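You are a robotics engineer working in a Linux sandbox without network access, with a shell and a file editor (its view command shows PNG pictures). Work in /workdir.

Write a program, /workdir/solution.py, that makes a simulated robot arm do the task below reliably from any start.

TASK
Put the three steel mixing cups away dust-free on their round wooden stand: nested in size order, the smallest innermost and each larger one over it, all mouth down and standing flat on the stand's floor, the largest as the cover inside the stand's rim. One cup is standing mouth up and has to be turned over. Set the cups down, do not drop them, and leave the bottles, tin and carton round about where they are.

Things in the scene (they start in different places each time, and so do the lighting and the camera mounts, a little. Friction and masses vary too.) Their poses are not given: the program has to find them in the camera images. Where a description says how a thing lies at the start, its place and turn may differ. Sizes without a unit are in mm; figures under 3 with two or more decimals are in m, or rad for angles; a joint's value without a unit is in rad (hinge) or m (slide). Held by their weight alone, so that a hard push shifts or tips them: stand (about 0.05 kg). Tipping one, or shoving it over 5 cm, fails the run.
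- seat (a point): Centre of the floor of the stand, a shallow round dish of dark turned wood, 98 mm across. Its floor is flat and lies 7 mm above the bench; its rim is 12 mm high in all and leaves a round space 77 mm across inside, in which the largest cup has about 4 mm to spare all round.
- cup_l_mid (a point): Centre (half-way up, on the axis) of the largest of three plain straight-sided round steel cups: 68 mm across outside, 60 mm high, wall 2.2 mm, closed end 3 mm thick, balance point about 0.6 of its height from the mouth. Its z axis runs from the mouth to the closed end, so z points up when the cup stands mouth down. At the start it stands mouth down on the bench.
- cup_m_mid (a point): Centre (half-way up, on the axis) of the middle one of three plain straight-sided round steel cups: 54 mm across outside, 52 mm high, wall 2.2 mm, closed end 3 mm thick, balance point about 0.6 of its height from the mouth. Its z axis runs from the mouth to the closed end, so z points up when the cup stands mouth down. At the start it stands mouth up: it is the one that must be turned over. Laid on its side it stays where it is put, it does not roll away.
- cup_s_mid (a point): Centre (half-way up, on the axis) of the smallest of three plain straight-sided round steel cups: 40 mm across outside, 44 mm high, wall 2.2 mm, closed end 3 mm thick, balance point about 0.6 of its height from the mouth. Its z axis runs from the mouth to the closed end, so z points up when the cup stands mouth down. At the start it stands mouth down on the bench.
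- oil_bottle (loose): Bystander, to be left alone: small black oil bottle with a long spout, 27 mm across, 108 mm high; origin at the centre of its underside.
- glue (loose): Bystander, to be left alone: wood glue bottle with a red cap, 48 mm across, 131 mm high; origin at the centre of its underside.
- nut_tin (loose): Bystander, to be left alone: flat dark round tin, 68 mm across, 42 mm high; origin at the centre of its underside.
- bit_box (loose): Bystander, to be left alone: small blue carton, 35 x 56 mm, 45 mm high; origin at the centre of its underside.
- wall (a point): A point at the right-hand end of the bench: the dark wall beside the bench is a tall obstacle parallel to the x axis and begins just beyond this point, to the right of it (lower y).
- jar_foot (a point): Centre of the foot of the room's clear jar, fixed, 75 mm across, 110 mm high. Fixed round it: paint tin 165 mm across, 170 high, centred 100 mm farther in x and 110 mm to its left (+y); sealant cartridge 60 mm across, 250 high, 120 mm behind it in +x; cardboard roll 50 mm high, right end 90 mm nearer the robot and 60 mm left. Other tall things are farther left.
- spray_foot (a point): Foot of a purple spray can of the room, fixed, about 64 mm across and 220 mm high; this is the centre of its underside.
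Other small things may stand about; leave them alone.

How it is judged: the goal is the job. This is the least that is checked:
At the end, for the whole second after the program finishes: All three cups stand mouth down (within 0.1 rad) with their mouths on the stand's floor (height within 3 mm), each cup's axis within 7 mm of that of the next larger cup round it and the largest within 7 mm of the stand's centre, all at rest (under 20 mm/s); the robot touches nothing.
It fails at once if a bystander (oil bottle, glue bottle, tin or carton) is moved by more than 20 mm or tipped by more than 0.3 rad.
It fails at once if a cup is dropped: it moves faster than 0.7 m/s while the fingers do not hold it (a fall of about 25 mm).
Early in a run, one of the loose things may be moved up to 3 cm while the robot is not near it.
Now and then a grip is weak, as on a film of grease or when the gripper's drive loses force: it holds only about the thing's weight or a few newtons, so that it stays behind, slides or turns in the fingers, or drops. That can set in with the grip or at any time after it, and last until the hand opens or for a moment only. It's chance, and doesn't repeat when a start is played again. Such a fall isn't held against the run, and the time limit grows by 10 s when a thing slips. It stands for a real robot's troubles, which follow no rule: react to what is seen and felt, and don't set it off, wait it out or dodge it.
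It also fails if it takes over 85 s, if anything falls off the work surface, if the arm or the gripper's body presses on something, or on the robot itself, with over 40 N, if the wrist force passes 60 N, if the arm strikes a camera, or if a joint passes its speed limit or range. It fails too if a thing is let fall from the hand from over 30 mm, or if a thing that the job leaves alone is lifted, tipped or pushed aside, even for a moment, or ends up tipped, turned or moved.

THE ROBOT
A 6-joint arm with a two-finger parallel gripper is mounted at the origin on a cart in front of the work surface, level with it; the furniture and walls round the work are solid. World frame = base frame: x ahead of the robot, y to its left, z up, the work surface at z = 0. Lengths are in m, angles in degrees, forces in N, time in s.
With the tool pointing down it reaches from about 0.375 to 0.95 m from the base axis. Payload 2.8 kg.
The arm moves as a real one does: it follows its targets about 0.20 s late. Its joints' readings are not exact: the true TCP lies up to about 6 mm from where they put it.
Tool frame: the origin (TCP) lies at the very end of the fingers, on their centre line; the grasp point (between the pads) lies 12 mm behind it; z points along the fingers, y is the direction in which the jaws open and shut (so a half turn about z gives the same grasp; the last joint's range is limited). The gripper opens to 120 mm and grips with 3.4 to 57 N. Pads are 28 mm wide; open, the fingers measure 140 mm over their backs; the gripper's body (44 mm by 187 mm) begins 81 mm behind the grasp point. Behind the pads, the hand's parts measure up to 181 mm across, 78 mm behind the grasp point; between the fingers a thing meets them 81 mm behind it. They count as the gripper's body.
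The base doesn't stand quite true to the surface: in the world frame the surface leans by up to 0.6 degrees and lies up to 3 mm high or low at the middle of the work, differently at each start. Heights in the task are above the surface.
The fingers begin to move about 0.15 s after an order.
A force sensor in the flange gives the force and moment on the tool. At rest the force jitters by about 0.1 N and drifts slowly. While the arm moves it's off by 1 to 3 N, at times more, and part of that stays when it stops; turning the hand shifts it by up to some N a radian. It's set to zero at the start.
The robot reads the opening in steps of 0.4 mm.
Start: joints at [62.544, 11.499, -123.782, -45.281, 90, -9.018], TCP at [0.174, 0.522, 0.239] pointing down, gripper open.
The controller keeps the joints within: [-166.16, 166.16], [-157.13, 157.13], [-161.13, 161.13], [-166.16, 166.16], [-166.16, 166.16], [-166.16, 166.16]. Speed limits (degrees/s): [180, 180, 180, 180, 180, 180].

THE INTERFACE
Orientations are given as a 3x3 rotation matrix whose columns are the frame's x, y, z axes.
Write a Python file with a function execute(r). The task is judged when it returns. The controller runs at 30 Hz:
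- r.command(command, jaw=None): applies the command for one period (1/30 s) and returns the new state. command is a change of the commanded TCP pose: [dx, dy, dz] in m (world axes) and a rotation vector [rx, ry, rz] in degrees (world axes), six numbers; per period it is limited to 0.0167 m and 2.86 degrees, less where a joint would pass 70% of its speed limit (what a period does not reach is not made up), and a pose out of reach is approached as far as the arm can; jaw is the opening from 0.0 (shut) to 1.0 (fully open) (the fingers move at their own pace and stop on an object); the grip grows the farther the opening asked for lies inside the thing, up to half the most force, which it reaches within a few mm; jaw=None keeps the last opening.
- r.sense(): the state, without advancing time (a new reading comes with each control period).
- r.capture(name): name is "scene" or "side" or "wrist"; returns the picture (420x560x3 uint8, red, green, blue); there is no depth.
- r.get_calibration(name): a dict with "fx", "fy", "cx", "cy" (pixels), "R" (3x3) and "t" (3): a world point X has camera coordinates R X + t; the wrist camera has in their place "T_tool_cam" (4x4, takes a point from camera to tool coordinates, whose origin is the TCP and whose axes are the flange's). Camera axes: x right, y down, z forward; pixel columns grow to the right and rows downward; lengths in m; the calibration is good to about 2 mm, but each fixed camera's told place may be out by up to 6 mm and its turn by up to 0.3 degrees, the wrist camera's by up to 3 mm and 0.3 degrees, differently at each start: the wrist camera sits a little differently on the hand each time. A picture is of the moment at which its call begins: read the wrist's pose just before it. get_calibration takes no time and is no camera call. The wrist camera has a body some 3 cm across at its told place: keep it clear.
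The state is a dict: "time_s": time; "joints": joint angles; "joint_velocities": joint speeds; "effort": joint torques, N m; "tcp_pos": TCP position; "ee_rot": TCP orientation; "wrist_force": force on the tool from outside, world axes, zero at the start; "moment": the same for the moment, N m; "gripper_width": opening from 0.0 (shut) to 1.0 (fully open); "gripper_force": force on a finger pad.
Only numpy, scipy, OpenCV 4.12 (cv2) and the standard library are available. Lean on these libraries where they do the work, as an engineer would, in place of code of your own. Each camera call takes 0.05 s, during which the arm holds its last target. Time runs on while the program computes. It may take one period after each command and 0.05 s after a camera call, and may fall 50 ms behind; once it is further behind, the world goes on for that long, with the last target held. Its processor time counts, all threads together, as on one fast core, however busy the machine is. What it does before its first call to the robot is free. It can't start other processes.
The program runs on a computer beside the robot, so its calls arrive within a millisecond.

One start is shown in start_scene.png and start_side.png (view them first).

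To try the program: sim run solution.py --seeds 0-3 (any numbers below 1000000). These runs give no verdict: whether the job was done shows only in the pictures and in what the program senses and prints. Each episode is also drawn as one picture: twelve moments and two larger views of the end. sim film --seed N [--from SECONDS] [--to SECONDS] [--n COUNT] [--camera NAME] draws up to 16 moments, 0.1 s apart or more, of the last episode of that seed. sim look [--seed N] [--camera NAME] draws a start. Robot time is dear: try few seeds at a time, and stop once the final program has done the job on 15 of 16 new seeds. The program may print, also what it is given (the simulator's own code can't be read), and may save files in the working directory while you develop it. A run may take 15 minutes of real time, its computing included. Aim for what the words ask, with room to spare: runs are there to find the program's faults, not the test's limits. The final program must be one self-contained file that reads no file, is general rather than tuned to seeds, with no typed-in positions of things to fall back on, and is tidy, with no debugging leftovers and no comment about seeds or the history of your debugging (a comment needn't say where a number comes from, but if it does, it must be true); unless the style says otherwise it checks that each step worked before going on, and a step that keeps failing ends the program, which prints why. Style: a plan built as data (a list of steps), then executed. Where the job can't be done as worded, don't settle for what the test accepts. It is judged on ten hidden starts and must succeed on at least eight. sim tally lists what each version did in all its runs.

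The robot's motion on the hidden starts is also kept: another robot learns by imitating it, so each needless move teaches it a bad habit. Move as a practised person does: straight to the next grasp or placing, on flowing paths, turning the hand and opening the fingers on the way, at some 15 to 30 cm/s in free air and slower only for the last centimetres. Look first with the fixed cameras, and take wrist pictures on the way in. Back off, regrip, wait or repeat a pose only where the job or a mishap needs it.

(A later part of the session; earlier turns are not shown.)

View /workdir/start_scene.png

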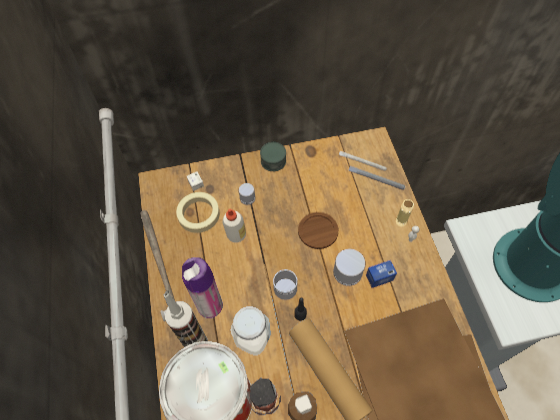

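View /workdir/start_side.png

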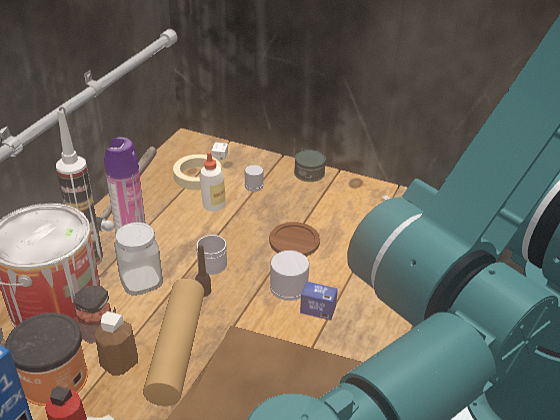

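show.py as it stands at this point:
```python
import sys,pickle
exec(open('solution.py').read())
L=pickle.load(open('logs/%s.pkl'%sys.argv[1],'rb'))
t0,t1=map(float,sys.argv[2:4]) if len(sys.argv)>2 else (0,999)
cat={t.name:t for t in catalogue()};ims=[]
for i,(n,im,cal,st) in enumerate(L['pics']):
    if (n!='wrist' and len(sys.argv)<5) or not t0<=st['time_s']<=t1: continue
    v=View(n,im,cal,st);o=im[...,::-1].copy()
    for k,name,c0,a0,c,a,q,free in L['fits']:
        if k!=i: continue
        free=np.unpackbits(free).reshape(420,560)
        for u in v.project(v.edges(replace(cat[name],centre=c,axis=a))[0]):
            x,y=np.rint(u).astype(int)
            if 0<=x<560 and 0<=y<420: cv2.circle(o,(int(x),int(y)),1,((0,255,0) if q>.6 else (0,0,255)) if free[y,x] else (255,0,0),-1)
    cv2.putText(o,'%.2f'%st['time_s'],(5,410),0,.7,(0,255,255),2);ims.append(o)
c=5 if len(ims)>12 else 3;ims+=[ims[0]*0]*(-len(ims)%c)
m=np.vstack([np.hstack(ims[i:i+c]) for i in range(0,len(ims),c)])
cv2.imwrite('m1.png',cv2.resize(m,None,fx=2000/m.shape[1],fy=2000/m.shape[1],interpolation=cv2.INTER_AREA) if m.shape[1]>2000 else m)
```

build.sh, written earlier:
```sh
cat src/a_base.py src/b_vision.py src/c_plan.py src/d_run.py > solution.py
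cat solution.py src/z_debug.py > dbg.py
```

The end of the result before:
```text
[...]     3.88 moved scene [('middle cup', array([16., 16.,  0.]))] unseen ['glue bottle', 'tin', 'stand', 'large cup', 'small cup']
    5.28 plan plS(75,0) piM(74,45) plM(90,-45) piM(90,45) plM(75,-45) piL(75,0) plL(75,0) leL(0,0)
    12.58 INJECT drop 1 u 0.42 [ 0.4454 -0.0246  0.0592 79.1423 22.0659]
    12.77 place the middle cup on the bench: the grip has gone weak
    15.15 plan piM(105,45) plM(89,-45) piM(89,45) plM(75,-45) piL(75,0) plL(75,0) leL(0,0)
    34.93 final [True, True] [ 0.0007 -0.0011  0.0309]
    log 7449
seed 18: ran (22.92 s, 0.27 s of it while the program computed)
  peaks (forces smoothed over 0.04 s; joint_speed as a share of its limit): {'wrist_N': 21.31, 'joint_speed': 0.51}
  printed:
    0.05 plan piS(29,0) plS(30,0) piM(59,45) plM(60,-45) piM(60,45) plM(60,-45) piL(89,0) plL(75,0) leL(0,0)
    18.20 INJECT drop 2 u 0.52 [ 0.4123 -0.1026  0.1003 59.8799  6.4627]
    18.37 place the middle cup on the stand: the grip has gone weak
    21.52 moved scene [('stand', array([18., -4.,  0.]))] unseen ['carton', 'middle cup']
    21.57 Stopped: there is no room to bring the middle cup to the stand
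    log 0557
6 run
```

```bash
cd /workdir; wc -l src/*; rm logs/4598.pkl; awk '$1>17.5' logs/0557.txt | cut -c1-130| awk '!($2=="#" && $3=="fit" && $NF<0.6)'; python3 show.py 0557 17.5 99 all; cp m1.png m2.png;  awk '$1>21 && $1<30' logs/1406.txt | cut -c1-130| awk '!($2=="#" && $3=="fit" && $NF<0.6)'; python3 show.py 1406 13 31
```

View /workdir/m2.png

View /workdir/m1.png

```text
  204 src/a_base.py
  454 src/b_vision.py
  305 src/c_plan.py
  568 src/d_run.py
   74 src/z_debug.py
 1605 total
17.92 #  fit middle cup [ 0.4091 -0.1356  0.1088] d [ 0.  -0.1  0.3] da 0.2 sd [0.2 0.1 0.4] q 0.86
18.20 INJECT drop 2 u 0.52 [ 0.4123 -0.1026  0.1003 59.8799  6.4627]
18.37 place the middle cup on the stand: the grip has gone weak
20.50 #  fit stand [ 0.4396 -0.0103  0.0058] d [ 1.4  0.6 -1.2] da 0.0 sd [0.2 0.3 0.7] q 1.00
20.50 #  fit middle cup [ 0.4198 -0.1006  0.0253] d [-1.8 -0.6 -1.9] da 3.0 sd [0.3 0.4 1.5] q 0.99
20.50 #  fit middle cup [ 0.4198 -0.1007  0.0251] d [-0.  -0.  -0.1] da 0.1 sd [0.3 0.4 1.4] q 0.99
20.50 #  end middle cup -1.0 uneven -1.00 dark 0 0
20.50 #  fit middle cup [ 0.4199 -0.1002  0.0253] d [-1.7 -0.2 -1.9] da 3.8 sd [0.3 0.3 1. ] q 0.94
20.50 #  fit middle cup [ 0.4199 -0.1002  0.0253] d [-0. -0. -0.] da 0.0 sd [0.3 0.3 1. ] q 0.94
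20.50 #  end middle cup -1.0 uneven -1.00 dark 0 0
20.55 #  track scene [] unseen ['carton']
21.47 #  fit stand [ 0.4394 -0.0109  0.0058] d [-0.1 -0.6  0.1] da 0.0 sd [0.2 0.2 0.6] q 1.00
21.47 #  fit small cup [ 0.4412 -0.0098  0.0306] d [1.7 0.4 1.4] da 0.4 sd [0.2 0.2 1.3] q 1.00
21.47 #  fit small cup [ 0.4413 -0.0099  0.0308] d [ 0.  -0.   0.2] da 0.1 sd [0.2 0.2 1.2] q 1.00
21.47 #  end small cup 1.0 uneven 0.03 dark 228 1.0
21.47 #  fit small cup [ 0.4411 -0.0099  0.0262] d [ 1.5  0.3 -3. ] da 1.5 sd [0.2 0.2 1.3] q 1.00
21.47 #  fit small cup [ 0.4411 -0.01    0.0257] d [-0.  -0.  -0.5] da 0.2 sd [0.2 0.2 1.2] q 1.00
21.47 #  end small cup 1.0 uneven 0.03 dark 228 1.0
21.52 moved scene [('stand', array([18., -4.,  0.]))] unseen ['carton', 'middle cup']
21.57 #  track side [] unseen ['middle cup']
21.57 Stopped: there is no room to bring the middle cup to the stand
21.50 #  fit middle cup [ 0.4306 -0.3089  0.0262] d [-0.  -0.9  1.4] da 0.4 sd [0.2 0.1 0.4] q 0.92
21.85 #  fit middle cup [ 0.4298 -0.3096  0.0258] d [-0.8 -0.7 -0.3] da 0.8 sd [0.3 0.2 0.3] q 0.77
21.85 #  fit middle cup [ 0.4296 -0.3097  0.0256] d [-1.  -0.8 -0.6] da 1.0 sd [0.3 0.2 0.3] q 0.74
22.53 # place the middle cup on the stand
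22.83 #  fit middle cup [ 0.4258 -0.3087  0.0266] d [-1.2 -1.4 -1.2] da 2.8 sd [0.4 0.2 0.2] q 0.80
23.55 #  fit middle cup [ 0.4466 -0.2505  0.1022] d [ 4.7  2.6 -2.7] da 1.7 sd [0.4 0.2 0.5] q 0.86
23.55 place the middle cup on the stand: the cup has slid 6 mm and turned 2 degrees
23.83 #  fit middle cup [ 0.4528 -0.2153  0.1047] d [2.4 1.9 3.4] da 0.1 sd [0.2 0.1 0.4] q 0.97
23.83 #  fit middle cup [ 0.4529 -0.2153  0.1048] d [0. 0. 0.] da 0.0 sd [0.2 0.1 0.4] q 0.99
23.83 #  end middle cup 1.0 uneven 0.05 dark 195 1.0
28.07 #  fit middle cup [ 0.4438 -0.2164  0.0283] d [0.9 1.1 2.5] da 6.8 sd [0.3 0.2 1.3] q 0.93
28.07 #  fit middle cup [ 0.4438 -0.2164  0.0284] d [ 0.  -0.   0.1] da 0.0 sd [0.3 0.2 1.3] q 0.91
28.07 #  end middle cup -1.0 uneven -1.00 dark 0 0
28.07 #  fit middle cup [ 0.4437 -0.2162  0.0259] d [0.7 1.2 0.1] da 6.8 sd [0.2 0.2 0.8] q 0.96
28.07 #  fit middle cup [ 0.4437 -0.2162  0.0259] d [-0.  0.  0.] da 0.0 sd [0.2 0.2 0.8] q 0.96
28.07 #  end middle cup 1.0 uneven -1.00 dark 0 0
28.07 #  end middle cup 1.0 uneven -1.00 dark 0 0
28.12 #  track scene [] unseen []
28.12 plan piM(36,0) plM(15,0) piM(15,-45) plM(44,45) piL(30,0) plL(29,0) leL(0,0)
28.12 # pick the middle cup
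28.41 #  track scene [] unseen []
28.46 #  fit middle cup [ 0.4438 -0.2161  0.0265] d [0.1 0.1 0.6] da 0.0 sd [0.2 0.2 0.9] q 0.94
28.46 #  end middle cup 1.0 uneven -1.00 dark 0 0
28.77 #  fit middle cup [ 0.4438 -0.2161  0.0264] d [-0.1 -0.  -0.1] da 0.1 sd [0.2 0.2 0.7] q 0.93
28.77 #  end middle cup 1.0 uneven -1.00 dark 0 0
29.23 #  fit middle cup [ 0.4435 -0.2165  0.0265] d [-0.3 -0.4  0.1] da 0.0 sd [0.3 0.2 0.7] q 0.92
29.23 #  end middle cup 1.0 uneven -1.00 dark 0 0
```

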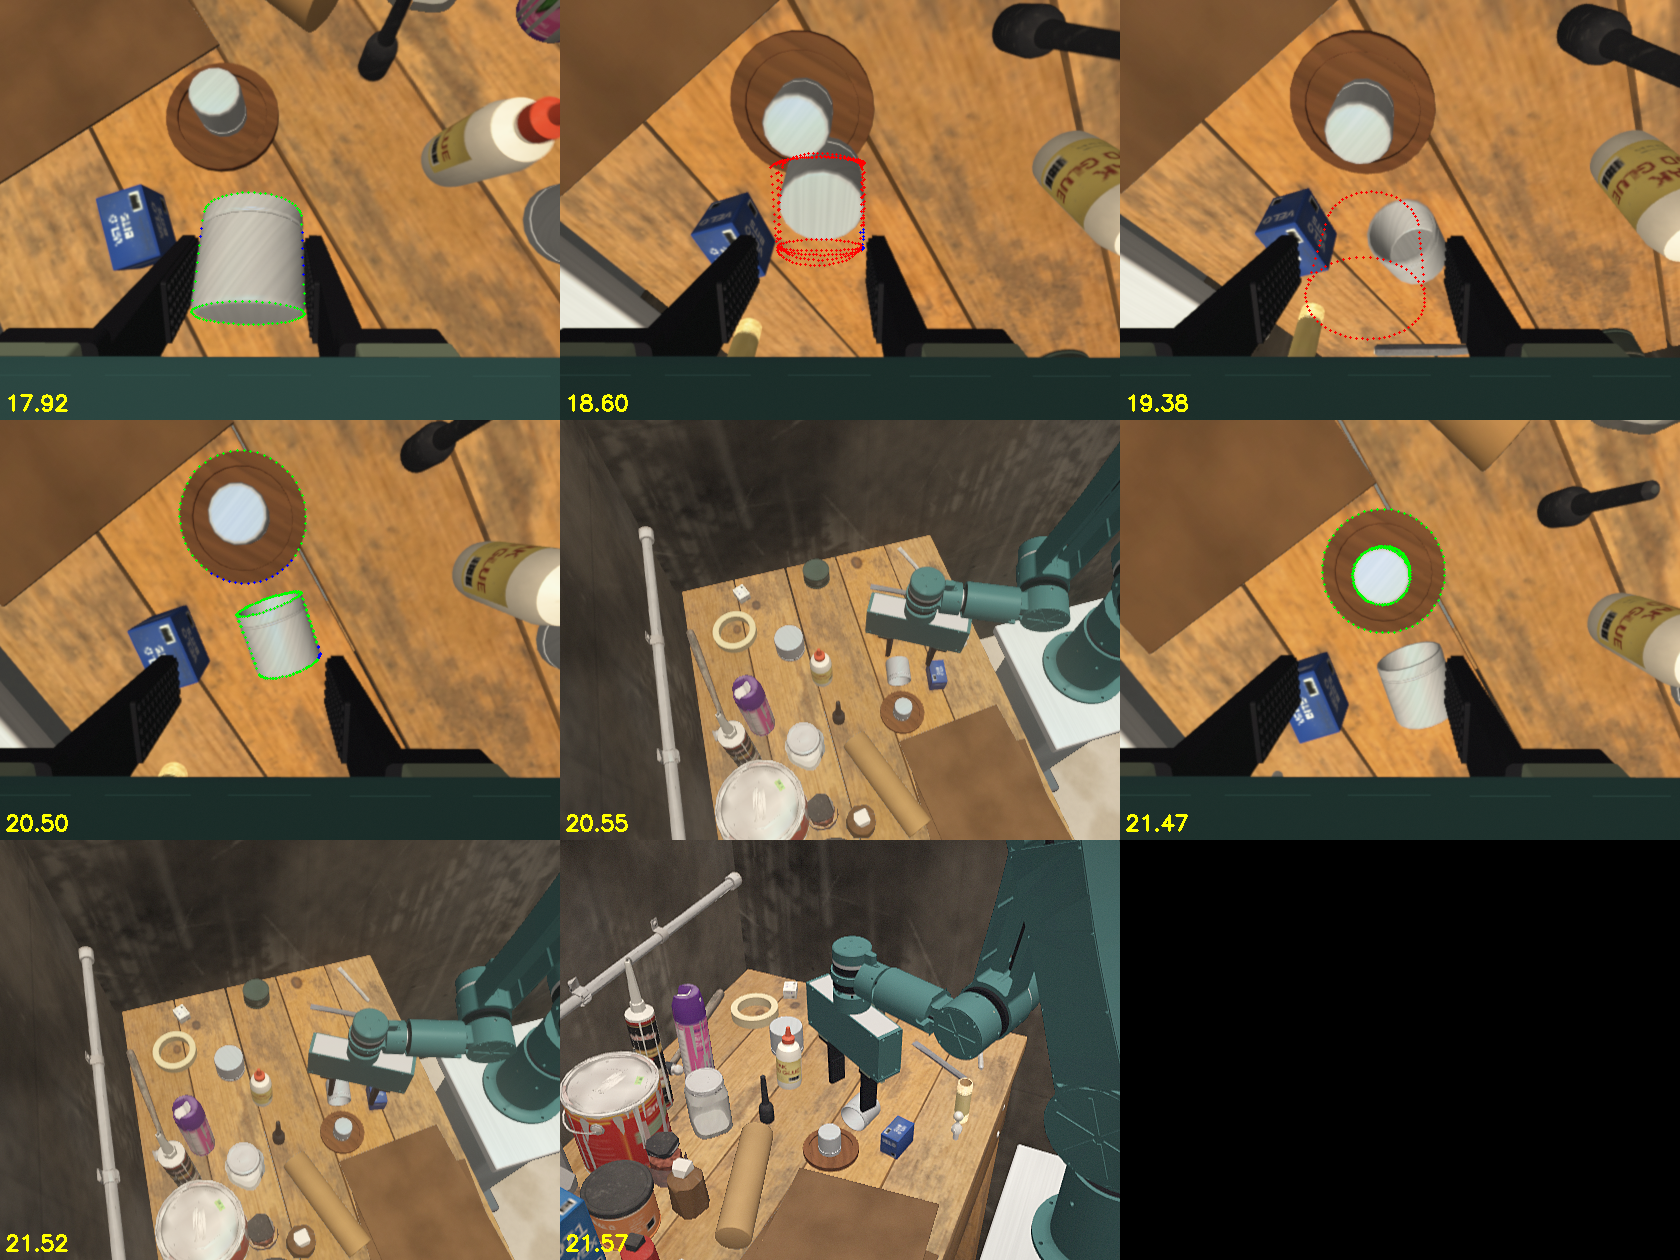

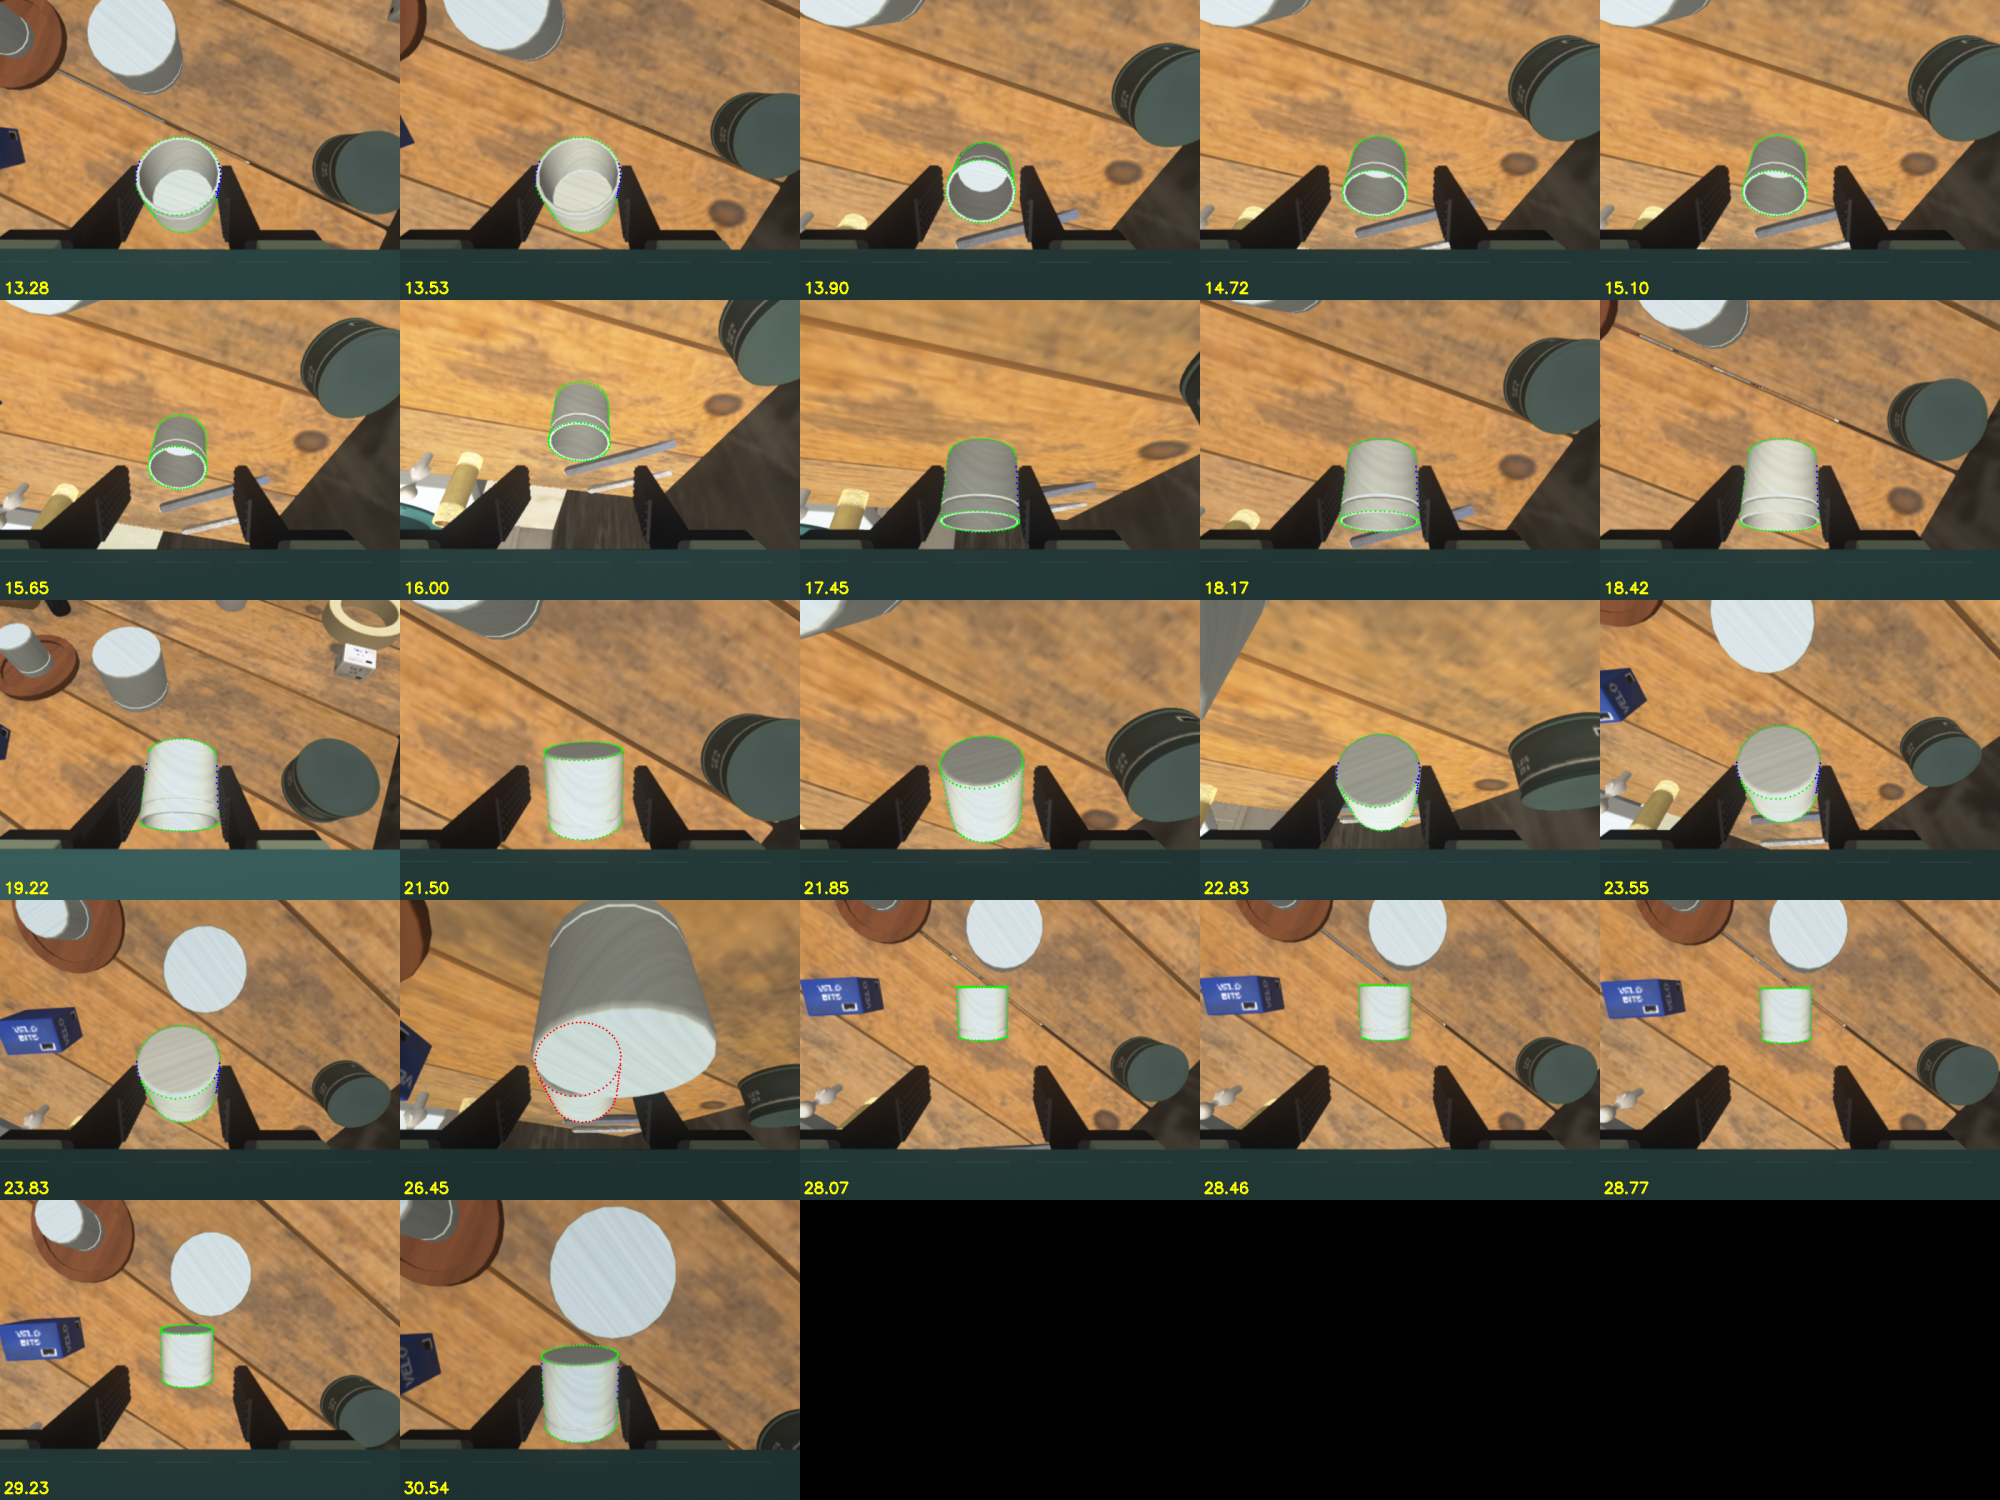

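```bash
cd /workdir && cat src/a_base.py src/b_vision.py
```

```bash
cd /workdir && cat src/c_plan.py
```

```bash
cd /workdir && cat src/d_run.py
```

```bash
cd /workdir && cat src/z_debug.py build.sh show.py ticks.py sc.py t3.py; ls . logs; sim tally
```

```text
"""Nest three steel cups, mouth down, on their wooden stand.

The fixed cameras give a map of the bench.  From it a plan is built: a list of pick and place
steps whose hand poses keep clear of everything.  A cup that stands mouth up is turned in two
quarter turns with a rest on its side between them.  While a step is carried out, the wrist
camera refines the goal and watches the held cup, and cups are set down by touch.  After a
mishap the bench is looked at again and a new plan is built from what is seen.

A hand pose is (x, y, z, yaw, tilt) of the TCP.  The jaw axis is always level: yaw is the
heading of the tool's x axis and tilt turns the hand about the jaw axis.  A cup's pitch is its
turn about the same axis: 0 is mouth down, +-90 lying, 180 mouth up.  Units: m, degrees, s.
"""
from collections import Counter
from copy import copy
from dataclasses import dataclass, field, replace
from itertools import product

import cv2
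import numpy as np
from scipy.interpolate import BSpline
from scipy.ndimage import maximum_filter, uniform_filter1d
from scipy.spatial.transform import Rotation

cv2.setNumThreads(1)

# ---------------------------------------------------------------- the robot

DT = 1 / 30
START_JOINTS = np.array([62.544, 11.499, -123.782, -45.281, 90, -9.018])
SHOULDER, UPPER_ARM, FOREARM, SIDE_OFFSET, WRIST, TOOL = .3299, .4193, .369, .0862, .1999, .2401
JOINT_LOW = np.array([-160, -60, -159, -140, 15, -164])      # the range that paths may use
JOINT_HIGH = np.array([160, 100, -15, 80, 165, 164])
MAX_OPENING = .12
UP = np.array([0., 0., 1.])


def unit(v):
    return v / (np.linalg.norm(v, axis=-1, keepdims=True) + 1e-12)


def dot(a, b):
    return (a * b).sum(-1)


def level_distance(a, b):
    return np.linalg.norm(a[..., :2] - b[..., :2], axis=-1)


def wrap(angle):
    return (angle + 180) % 360 - 180


def heading(yaw):
    yaw = np.radians(yaw)
    return np.stack([np.cos(yaw), np.sin(yaw), np.zeros_like(yaw)], -1)


def bearing(v):
    return np.degrees(np.arctan2(v[..., 1], v[..., 0]))


def pitched_axis(yaw, pitch):
    """A cup's axis (mouth to closed end) for the given pitch about the jaw axis."""
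    pitch = np.radians(pitch)[..., None]
    return np.cos(pitch) * UP - np.sin(pitch) * heading(yaw)


def hand_rotation(pose):
    yaw, tilt = pose[..., 3], pose[..., 4]
    return np.stack([pitched_axis(yaw, tilt - 90), heading(yaw - 90), -pitched_axis(yaw, tilt)], -1)


def arm_frames(joints):
    """Elbow, forearm end, TCP, tool rotation and the normal of the arm's plane."""
    q1, q2, q3, q4, q5, q6 = np.moveaxis(joints, -1, 0)
    normal = heading(q1 + 90)
    elbow = SHOULDER * UP + UPPER_ARM * pitched_axis(q1, -q2)
    forearm_end = elbow + FOREARM * pitched_axis(q1, q3 - q2)
    link = pitched_axis(q1, q3 - q2 - q4)
    q5, q6 = np.radians(q5)[..., None], np.radians(q6)[..., None]
    z = np.sin(q5) * pitched_axis(q1, q3 - q2 - q4 - 90) - np.cos(q5) * normal
    x = np.cos(q6) * link + np.sin(q6) * np.cross(z, link)
    tcp = forearm_end + SIDE_OFFSET * normal + WRIST * link + TOOL * z
    return elbow, forearm_end, tcp, np.stack([x, np.cross(z, x), z], -1), normal


def inverse_kinematics(pose):
    """Joint angles for hand poses, on the elbow-up branch the arm starts in."""
    rot = hand_rotation(pose)
    z = rot[..., 2]
    centre = pose[..., :3] - TOOL * z
    reach = np.maximum(np.hypot(centre[..., 0], centre[..., 1]), SIDE_OFFSET)
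    q1 = bearing(centre) - np.degrees(np.arcsin(SIDE_OFFSET / reach))
    out = heading(q1)
    q5 = np.degrees(np.arccos(-dot(z, heading(q1 + 90))))
    lean = np.degrees(np.arctan2(-z[..., 2], dot(z, out)))
    link = pitched_axis(q1, -lean)
    q6 = -np.degrees(np.arctan2(dot(rot[..., 1], link), dot(rot[..., 0], link)))
    q6 += 360 * np.round((q1 - pose[..., 3] - q6) / 360)
    end = centre - WRIST * link
    u, v = dot(end, out), end[..., 2] - SHOULDER
    bend = np.arccos(np.clip((u * u + v * v - UPPER_ARM ** 2 - FOREARM ** 2)
                             / (2 * UPPER_ARM * FOREARM), -1, 1))
    q2 = np.degrees(np.arctan2(u, v) - np.arctan2(FOREARM * np.sin(bend),
                                                  UPPER_ARM + FOREARM * np.cos(bend)))
    q3 = -np.degrees(bend)
    return np.stack([q1, q2, q3, lean - q2 + q3, q5, q6], -1)


def hand_spheres(opening):
    """Rows (x, y, z, radius) in the tool frame that cover fingers, body, camera and flange."""
    back = opening / 2 + .005
    rows = [(x, y, z, .008) for x in (-.008, .008) for y in (-back, back)
            for z in (-.005, -.022, -.042, -.066)]
    rows += [(x, y, -.101, .013) for x in (-.012, .012) for y in np.linspace(-.084, .084, 8)]
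    rows += [(0, y, z, .028) for y in np.linspace(-.072, .072, 5) for z in (-.128, -.167)]
    rows += [(.07, .016, -.164, .024), (0, 0, -.205, .036), (0, 0, -.25, .042)]
    return np.array(rows)


def arm_spheres(joints):
    """Centres and radii of spheres that cover the arm's links, wrist first."""
    elbow, end, tcp, rot, normal = arm_frames(joints)
    knuckle = end + SIDE_OFFSET * normal
    centre = tcp - TOOL * rot[..., 2]
    points = [knuckle + f * (centre - knuckle) for f in (.75, .5, .25)]
    points += [knuckle, end, end - .035 * normal]
    points += [end + f * (elbow - end) for f in (.2, .4, .6, .8, 1)]
    return np.stack(points, -2), np.array([.04] * 3 + [.06] * 3 + [.055] * 4 + [.09])


# ---------------------------------------------------------------- the things

@dataclass(eq=False)
class Thing:
    """A cylinder: a cup, the stand, or the hull of something to keep clear of."""
    name: str
    colour: str
    radius: float
    height: float
    marked: tuple = None        # (radius, bottom, top) of the coloured part, if not the whole
    fixed: bool = False
    centre: np.ndarray = None
    axis: np.ndarray = field(default_factory=UP.copy)
    doubtful: bool = False      # after a fall: which end is the mouth has yet to be confirmed

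    def half_height(self, axis):
        """Half of the vertical extent with the axis pointing this way."""
        steep = np.minimum(abs(axis[..., 2]), 1)
        return steep * self.height / 2 + np.sqrt(1 - steep ** 2) * self.radius

    @property
    def upright(self):
        return abs(self.axis[2]) > .985

    @property
    def bottom(self):
        return self.centre[2] - self.half_height(self.axis)

    @property
    def top(self):
        return self.centre[2] + self.half_height(self.axis)

    def column(self):
        """(x, y, radius, top) of an upright cylinder that covers the thing."""
        reach = self.radius if self.upright else np.hypot(self.radius, self.height / 2)
        return (*self.centre[:2], reach, self.top)


def catalogue():
    """What is to be found on the bench, the most distinctive things first."""
    return [Thing("spray can", "purple", .033, .22, (.03, .155, .205), fixed=True),
            Thing("glue bottle", "red", .026, .131, (.0115, .101, .119)),
            Thing("carton", "blue", .034, .045, (.027, 0, .045)),
            Thing("tin", "green", .034, .042),
            Thing("stand", "brown", .049, .012),
            Thing("jar", "steel", .046, .11, (.039, 0, .11), fixed=True),
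            Thing("large cup", "steel", .034, .06),
            Thing("middle cup", "steel", .027, .052, axis=-UP),
            Thing("small cup", "steel", .02, .044),
            Thing("oil bottle", "black", .015, .108, (.0135, 0, .04))]


STAND_FLOOR = .007
FACETED = .987              # mean radius of a cup's faceted wall, as a share of the nominal one
ROUNDED = .0003             # what the rounded edge of a closed end takes off its outline
# Fixed things as (dx, dy, radius, top) from the jar's foot: paint tin, sealant cartridge,
# cardboard roll, and the tall things farther left.
ROUND_THE_JAR = np.array([(.1, .11, .085, .175), (.12, 0, .032, .26),
                          (-.105, .02, .035, .05), (-.115, .06, .035, .05), (-.135, .11, .035, .05),
                          (-.155, .17, .035, .05), (.04, .27, .15, .25)])


class Mishap(Exception):
    """A step did not go as planned: look again and plan anew."""


class Changed(Mishap):
    """Something has been seen in a new place: plan anew."""


class GiveUp(Exception):
    """The job cannot be finished."""


# ---------------------------------------------------------------- seeing

WOOD = np.array([180., 143., 95.], np.float32)      # pictures are balanced to this bench colour
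LIT = .8                                            # an end tipped up this far outshines the wall
GOOD_FIT = .6                                       # share of a fitted outline that must agree


def ramp(x, zero, one):
    return np.clip((x - zero) / (one - zero), 0, 1)


def colour_match(rgb, colour):
    """How well balanced pixels fit a named colour, from 0 to 1."""
    r, g, b = rgb[..., 0], rgb[..., 1], rgb[..., 2]
    value = (r + g + b) / 3 + 1
    warm, green = (r - b) / value, (g - (r + b) / 2) / value
    if colour == "steel":
        return ramp(warm, .36, .2) * ramp(warm, -.5, -.33) * ramp(value, 52, 72) * ramp(abs(green), .17, .11)
    if colour == "wood":
        return ramp(warm, .25, .35) * ramp(g, 90, 110)
    if colour == "brown":
        return ramp(warm, .3, .45) * ramp(g, 120, 98) * ramp(value, 35, 48)
    if colour == "black":
        return ramp(value, 105, 75) * ramp(r - b, 60, 40)
    if colour == "green":
        return ramp((g - r) / value, -.08, .02) * ramp(value, 115, 95) * ramp((g - b) / value, -.08, 0)
    if colour == "blue":
        return ramp(warm, -.1, -.3) * ramp((b - g) / value, .1, .25) * ramp((g - r) / value, -.1, 0)
    if colour == "red":
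        return ramp((r - g) / value, .5, .75) * ramp(r, 135, 165)
    if colour == "purple":
        return ramp(green, -.2, -.35) * ramp(warm, .35, .15)
    raise ValueError(colour)


class View:
    """One picture with its camera's pose and a mask of the pixels that the robot leaves free."""

    def __init__(self, name, image, calibration, state, offset=np.zeros(3)):
        self.name, self.state, self.masks = name, state, {}
        self.focal = np.array([calibration["fx"], calibration["fy"]])
        self.principal = np.array([calibration["cx"], calibration["cy"]])
        tcp, rot = state["tcp_pos"], state["ee_rot"]
        if name == "wrist":
            mount = np.asarray(calibration["T_tool_cam"])
            self.rot, self.eye = (rot @ mount[:3, :3]).T, tcp + rot @ mount[:3, 3]
        else:
            self.rot = np.asarray(calibration["R"])
            self.eye = offset - self.rot.T @ calibration["t"]
        sample = image[::6, ::6].reshape(-1, 3).astype(np.float32)
        red, green, blue = sample.T
        wood = sample[(red > 1.35 * blue) & (green > 120) & (green < .9 * red)]
        gain = WOOD / np.median(wood, 0) if len(wood) > 100 else np.ones(3)
        if name == "wrist":         # its colours are more saturated: balance mainly the brightness
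            gain = gain[1] * (gain / gain[1]) ** .25
        self.rgb = image * gain.astype(np.float32)
        self.free = np.ones(image.shape[:2], np.uint8)
        self.hide_robot()

    def hide_robot(self):
        tcp, rot = self.state["tcp_pos"], self.state["ee_rot"]
        opening = self.state["gripper_width"] * MAX_OPENING
        if self.name == "wrist":
            self.hide_box((-.02, .022), (-.1, .1), (-.11, -.1))
            self.hide_fingers(.011)
            return
        hand = hand_spheres(opening)
        links, radii = arm_spheres(self.state["joints"])
        centres = np.vstack([tcp + hand[:, :3] @ rot.T, links])
        depths = (centres - self.eye) @ self.rot[2]
        for pixel, radius, depth in zip(self.project(centres), np.r_[hand[:, 3], radii], depths):
            if depth > .05:
                cv2.circle(self.free, tuple(map(int, pixel)),
                           int((radius + .012) * self.focal[0] / depth), 0, -1)

    def hide_fingers(self, rear=-.016):
        """Mask the fingers from their edge on the camera's side back to the tool x given.  A cup
        between them hides their rear part, so that is masked only for things beyond them."""
        inner = self.state["gripper_width"] * MAX_OPENING / 2
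        for side in (-1, 1):
            self.hide_box((rear, .016), (side * (inner - .002), side * (inner + .015)), (-.093, .002))
            self.hide_box((-.016, .016), (side * inner, side * .1), (-.093, -.086))

    def hide_box(self, *extents):
        """Mask a box given in the tool frame."""
        corners = np.stack(np.meshgrid(*extents), -1).reshape(-1, 3)
        self.hide(self.state["tcp_pos"] + corners @ self.state["ee_rot"].T)

    def hide(self, points):
        """Mask the convex hull of some world points."""
        cv2.fillConvexPoly(self.free, cv2.convexHull(self.project(points).astype(np.int32)), 0)

    def hide_thing(self, thing, margin=.003):
        self.hide(self.outline(thing.centre[None], thing.axis[None], thing.radius + margin,
                               thing.height + 2 * margin)[0])

    def without(self, things):
        """This view with some things masked as well."""
        view = copy(self)
        view.free = self.free.copy()
        for thing in things:
            view.hide_thing(thing)
        return view

    def project(self, points):
        local = (points - self.eye) @ self.rot.T
        return local[..., :2] / np.maximum(local[..., 2:], .01) * self.focal + self.principal

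    def mask(self, colour):
        if colour not in self.masks:
            mask = colour_match(self.rgb, colour)
            if colour in ("blue", "green"):     # shaded sides lose their hue: take in what is below a top
                tops = cv2.morphologyEx(mask, cv2.MORPH_OPEN, np.ones((3, 3)))
                below = cv2.dilate(tops, np.ones((int(self.focal[0] / 32), 1)), anchor=(0, int(self.focal[0] / 32) - 1))
                mask = np.maximum(mask, below * ramp(self.rgb[..., 0] - self.rgb[..., 2], 50, 35))
            self.masks[colour] = mask
        return self.masks[colour]

    @staticmethod
    def sample(image, pixels):
        """Interpolate an image at a 2-D array of pixels; zero outside the picture."""
        return cv2.remap(image, pixels.astype(np.float32), None, cv2.INTER_LINEAR)

    def outline(self, centres, axes, radius, height):
        """World points on the silhouettes of cylinders, shape (cylinders, points, 3)."""
        to_eye = self.eye - centres
        along = dot(to_eye, axes)[:, None]
        sideways = to_eye - along * axes
        front = unit(sideways + 1e-9)
        side = np.cross(axes, front)
        turn = np.r_[np.arange(7.5, 360, 15), [90] * 3, [270] * 3]
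        cos, sin = np.cos(np.radians(turn)), np.sin(np.radians(turn))
        facing = np.linalg.norm(sideways, axis=1)[:, None] * cos > radius
        level = np.where(facing, -.5, .5) * np.sign(along)
        level[:, -6:] = [-.25, 0, .25] * 2
        return (centres[:, None] + height * level[..., None] * axes[:, None]
                + radius * (cos[:, None] * front[:, None] + sin[:, None] * side[:, None]))
< truncated lines 343-381 >
..._cup else 1)
        facing = spokes @ sideways > radius
        parts = []
        for end in (-1, 1):
            inset = ROUNDED if is_cup and end == 1 else 0
            hub = thing.centre + end * (thing.height / 2 - inset) * axis
            end_seen = end * (self.eye - hub) @ axis > 0
            crease = facing & end_seen & (is_cup and (end == 1 or axis[2] < -LIT))
            keep = (facing != end_seen) | crease
            parts.append((hub + (radius - inset) * spokes[keep], np.cross(axis, spokes[keep]),
                          spokes[keep], crease[keep]))
        if distance > 1.2 * radius and is_cup:
            cos = radius / distance
            levels = np.linspace(-.4, .4, 10)[:, None] * thing.height * axis
            for sign in (-1, 1):
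                spoke = cos * front + sign * np.sqrt(1 - cos ** 2) * side
                parts.append((thing.centre + radius * spoke + levels, np.tile(axis, (10, 1)),
                              np.tile(spoke, (10, 1)), np.zeros(10, bool)))
        points, tangents, outward, crease = map(np.concatenate, zip(*parts))
        pixels = self.project(points)
        normals = unit(self.project(points + 1e-4 * tangents) - pixels)[:, ::-1] * [1, -1]
        normals *= np.sign(dot(normals, self.project(points + 1e-4 * outward) - pixels))[:, None]
        return points, normals, crease

    def edge_offsets(self, thing, pixels, normals, crease, reach):
        """Distance along each normal to the strongest fitting edge, and whether there is one."""
        steps = np.arange(-reach - 1, reach + 1.1, .5)
        profile = self.sample(self.rgb, pixels[:, None] + steps[:, None] * normals[:, None])
        slope = profile[:, 2:] - profile[:, :-2]
        if thing.colour == "steel":
            shade = abs(slope[..., 1])
            warming = np.maximum(slope[..., 0] - slope[..., 2], 0)
            lit = abs(thing.axis[2]) > LIT
            strength = np.where(crease[:, None], np.maximum(-slope[..., 1], 0) if lit else shade,
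                                warming + .15 * shade)
        else:
            strength = np.maximum(slope[..., 1], 0)
        steps = steps[1:-1]
        peak = steps[np.argmax(strength * np.exp(-.5 * (steps / reach) ** 2), 1)]
        weight = np.where(abs(steps - peak[:, None]) <= 1, strength, 0) ** 2
        return weight @ steps / (weight.sum(1) + 1e-9), weight.max(1) > 7 ** 2

    def fit(self, thing, covariance, pivots=()):
        """Fit the thing's edges to the picture.  covariance is that of the believed centre;
        pivots are directions about which the thing may also turn.
        Returns the fitted thing, its covariance and the share of its seen edge that agrees."""
        size = 3 + len(pivots)
        prior = np.eye(size) / .2 ** 2
        prior[:3, :3] = np.linalg.inv(covariance)
        fitted, change = replace(thing), np.zeros(size)
        for reach in (9, 6, 4, 3):
            points, normals, crease = self.edges(fitted)
            pixels = self.project(points)
            seen = self.sample(self.free, pixels[:, None] + [[-3], [0], [3]] * normals[:, None]).all(1)
            if seen.sum() < 15:
                return thing, covariance, 0.
            points, normals, crease, pixels = points[seen], normals[seen], crease[seen], pixels[seen]
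            offsets, found = self.edge_offsets(fitted, pixels, normals, crease, reach)
            motions = [*np.eye(3)] + [np.cross(pivot, points - fitted.centre) for pivot in pivots]
            jacobian = np.stack([dot(self.project(points + 1e-5 * m) - pixels, normals) / 1e-5
                                 for m in motions], 1)
            update = np.zeros(size)
            for scale in (reach / 2, reach / 4, reach / 6):
                weights = found / (1 + ((offsets - jacobian @ update) / scale) ** 2) ** 2
                information = (jacobian.T * weights) @ jacobian + prior
                update = np.linalg.solve(information, (jacobian.T * weights) @ offsets - prior @ change)
            change += update
            fitted.centre = thing.centre + change[:3]
            if pivots:
                fitted.axis = Rotation.from_rotvec(change[3:] @ np.array(pivots)).apply(thing.axis)
        agree = (found & (abs(offsets - jacobian @ update) < 1.3))[found | ~crease]
        return fitted, np.linalg.inv(information)[:3, :3], agree.sum() / max(len(agree), 30)

    def best_fit(self, cup, centres, axes, pivots, signs=(1,)):
        """Fit the cup from the most promising of many trial poses; None if nothing fits."""
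        score, seen = self.match(cup, centres, axes)
        score = score * np.minimum(1, seen / .4)
        best, merit = None, 0
        for _ in range(8):
            k = score.argmax()
            if score[k] < .35:
                break
            score[abs(axes @ axes[k]) > .97] = 0
            for sign in signs:
                trial = replace(cup, centre=centres[k], axis=sign * axes[k])
                trial = self.fit(trial, spread(.008), pivots(trial.axis))[0]
                trial, _, agreement = self.fit(trial, spread(.004), pivots(trial.axis))
                worth = agreement + .5 * self.match(trial, trial.centre[None])[0][0]
                if agreement > GOOD_FIT and worth > merit and self.end_check(trial) >= 0:
                    best, merit = trial, worth
            if merit > 1.3:
                break
        return best

    def end_check(self, cup):
        """1 if the end in view is plainly the one expected, -1 if plainly not, else 0.  A mouth
        is unevenly shaded; a closed end is even, and bright if it faces up."""
        end = np.sign((self.eye - cup.centre) @ cup.axis)
        hub = cup.centre + end * cup.height / 2 * cup.axis
        ring = heading(np.arange(0., 360, 12))[:, :2] @ np.array(across(cup.axis))
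        pixels = self.project(hub + np.array([.3, .55, .7, .82])[:, None, None] * cup.radius * ring)
        seen = self.sample(self.free, pixels) > 0
        if abs(unit(self.eye - hub) @ cup.axis) < .3 or seen.mean() < .7:
            return 0
        dark, light = np.percentile(self.sample(self.rgb, pixels)[seen, 1], [6, 94])
        self.uneven = (light - dark) / light, dark
        if dark < .73 * light:
            return -end
        if abs(cup.axis[2]) > LIT and light < WOOD[1]:
            return -end
        return end if dark > .88 * light and (abs(cup.axis[2]) < LIT or dark > 1.2 * WOOD[1]) else 0


def across(axis):
    """Two unit vectors square to an axis and to each other."""
    first = unit(np.cross(axis, np.eye(3)[abs(axis).argmin()]))
    return first, np.cross(axis, first)


def spread(sigma):
    return np.eye(3) * sigma ** 2


def level_grid(reach, step):
    """Offsets on a level square grid, within reach of its middle."""
    ticks = np.arange(-round(reach / step), round(reach / step) + 1) * step
    grid = np.stack(np.meshgrid(ticks, ticks, [0.], indexing="ij"), -1).reshape(-1, 3)
    return grid[np.linalg.norm(grid, axis=1) <= reach + step / 2]


CELL = .004
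FLOOR = np.stack(np.meshgrid(np.arange(.15, 1, CELL), np.arange(-.7, .2, CELL), [0.],
                             indexing="ij"), -1)[:, :, 0]       # the part of the world that is mapped
CLUTTER_HEIGHT = .03


class Bench:
    """Where everything is, in the frame in which the wrist camera and the joints agree."""

    def __init__(self, scene, side):
        self.things = {thing.name: thing for thing in catalogue()}
        self.stand = self.things["stand"]
        self.cups = [self.things[size + " cup"] for size in ("small", "middle", "large")]
        self.nested = []
        self.level = 0.
        self.offsets = {"scene": np.zeros(3), "side": np.zeros(3), "wrist": np.zeros(3)}
        self.find_edges(scene)
        self.find_things(scene, side)
        self.find_clutter(scene)

    def find_edges(self, scene):
        wood = scene.sample(scene.mask("wood"), scene.project(FLOOR)) > .5
        wood = cv2.morphologyEx(wood.astype(np.uint8), cv2.MORPH_OPEN, np.ones((5, 5))) > 0
        xs, ys = FLOOR[:, 0, 0], FLOOR[0, :, 1]
        rows = wood.sum(1) > 40
        if not rows.any():
            raise GiveUp("the bench is not in the picture")
        self.right = np.median(ys[wood[rows].argmax(1)])
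        end = wood[:, (ys > self.right + .02) & (ys < self.right + .25)]
        self.near = np.median(xs[end.argmax(0)])
        self.far = np.median(xs[::-1][end[::-1].argmax(0)])

    def on_bench(self, points, margin):
        return ((points[..., 0] > self.near + margin) & (points[..., 0] < self.far - margin)
                & (points[..., 1] > self.right + margin))

    def find_things(self, scene, side):
        vacant = self.on_bench(FLOOR, .01)
        for thing in self.things.values():
            _, low, high = thing.marked or (0, 0, thing.height)
            total = 0
            for view, weight, slack in ((scene, 1, 1), (side, .4, 7)):
                likely = view.sample(view.mask(thing.colour),
                                     view.project(FLOOR + (low + high) / 2 * UP)) > .4
                likely = vacant & (cv2.blur(likely.astype(np.float32), (5, 5)) > .45)
                if thing.radius > .03:
                    likely[::2] = likely[:, ::2] = False
                score = np.zeros(vacant.shape)
                if likely.any():
                    score[likely] = view.match(thing, FLOOR[likely] + thing.height / 2 * UP)[0]
                total = total + weight * maximum_filter(score, slack)
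            if total.max() < .3:
                raise GiveUp(f"the {thing.name} was not found")
            thing.centre = FLOOR[np.unravel_index(total.argmax(), total.shape)] + thing.height / 2 * UP
            thing.centre = scene.search(thing, .009, .0015)[0]
            vacant &= level_distance(FLOOR, thing.centre) > thing.radius + .005
        gaps = [(side.search(thing, .024, .004), thing) for thing in [*self.cups, self.things["tin"]]]
        self.offsets["side"] = np.median([thing.centre - hit[0] for hit, thing in gaps], 0)

    def find_clutter(self, scene):
        """Map the distance to whatever else lies on the bench."""
        for thing in self.things.values():
            scene.hide_thing(thing, .006)
        pixels = scene.project(FLOOR + .01 * UP)
        rgb = scene.sample(scene.rgb, pixels)
        pale = (rgb[..., 0] - rgb[..., 2] < .3 * rgb.mean(-1)) | (rgb[..., 1] > 1.3 * WOOD[1])
        other = pale & (scene.sample(scene.free, pixels) > 0) & self.on_bench(FLOOR, .012)
        other = cv2.morphologyEx(other.astype(np.uint8), cv2.MORPH_OPEN, np.ones((2, 2)))
        self.clutter = cv2.distanceTransform(1 - other, cv2.DIST_L2, 5) * CELL - CELL
        self.clutter_origin = FLOOR[0, 0, :2].copy()

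    def shift(self, gap):
        """Move the whole map, and the fixed cameras with it."""
        self.level += gap[2]
        for thing in self.things.values():
            thing.centre = thing.centre + gap
        for name in ("scene", "side"):
            self.offsets[name] = self.offsets[name] + gap
        self.near, self.far, self.right = self.near + gap[0], self.far + gap[0], self.right + gap[1]
        self.clutter_origin += gap[:2]

    def loose_things(self):
        """What may have been moved by someone else."""
        settled = [self.stand, *self.nested] if self.nested else []
        return [thing for thing in self.things.values() if not thing.fixed and thing not in settled]

    def track(self, view, things):
        """Check the places of some things in one view.  Returns those that the view does not
        show and whether any of the rest has been moved."""
        unseen, moved = [], False
        for thing in things:
            clear = view.without([other for other in self.things.values()
                                  if other is not thing and other is not self.stand])
            (score,), (seen,) = clear.match(thing, thing.centre[None])
            if seen < .6:
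                unseen.append(thing)
            elif score < .8:
                centre, better, seen = clear.search(thing, .04, .004)
                if better < .6 or seen < .6:
                    unseen.append(thing)
                elif better > score + .15 and level_distance(centre, thing.centre) > .008:
                    thing.centre, moved = centre, True
        return unseen, moved

    def find_cup(self, view, cup):
        """Look for a cup in any attitude round where it was last known; None if it is not there."""
        axes = np.vstack([pitched_axis(np.arange(0., 180 if pitch == 90 else 360, step), np.array(pitch))
                          for pitch, step in ((0, 360), (20, 60), (45, 30), (70, 30), (90, 15))])
        spots = (cup.centre + level_grid(.2, .006)) * [1, 1, 0]
        pixels = view.project(spots + (self.level + cup.height / 2) * UP)[:, None] + [[0, 0], [9, 0], [-9, 0], [0, 9], [0, -9]]
        likely = (view.sample(view.mask("steel"), pixels) * view.sample(view.free, pixels)).min(1) > .5
        spots = spots[likely & (self.clutter_distance(spots) > .005) & self.on_bench(spots, 0)][:400]
        if not len(spots):
            return None
        floors = self.level + STAND_FLOOR * (level_distance(spots, self.stand.centre) < self.stand.radius)
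        centres = spots[:, None] + (floors[:, None] + cup.half_height(axes))[..., None] * UP
        return view.best_fit(cup, centres.reshape(-1, 3), np.tile(axes, (len(spots), 1)),
                             across, (1, -1))

    def glimpse_cup(self, view, cup):
        """Rough place of a cup anywhere on the bench from a fixed camera; None if it is hidden."""
        spots = FLOOR[::2, ::2].reshape(-1, 3)
        spots = spots[self.on_bench(spots, 0) & (self.clutter_distance(spots) > .01)]
        centres = spots + (self.level + cup.height / 2) * UP
        score, seen = view.match(cup, centres, UP)
        score = score * np.minimum(1, seen / .6)
        return centres[score.argmax()] if score.max() > .4 else None

    def is_seated(self, cup):
        """Whether a cup stands mouth down on the stand's floor, well enough centred."""
        return (cup.axis[2] > .995 and level_distance(cup.centre, self.stand.centre) < .0052
                and abs(cup.bottom - self.stand.bottom - STAND_FLOOR) < .009)

    def clutter_distance(self, points):
        cells = np.rint((points[..., :2] - self.clutter_origin) / CELL).astype(int)
        return self.clutter[np.clip(cells[..., 0], 0, self.clutter.shape[0] - 1),
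                            np.clip(cells[..., 1], 0, self.clutter.shape[1] - 1)]

    def seat(self, cup):
        """Where the centre of a cup belongs: on the stand's floor, midway between the stand's
        centre and the cup that it has to go over."""
        centre = self.stand.centre.copy()
        if self.nested:
            share = .5 if cup is self.cups[-1] else .75
            centre += share * (self.nested[-1].centre - centre)
        centre[2] = self.stand.bottom + STAND_FLOOR + cup.height / 2
        return centre
```

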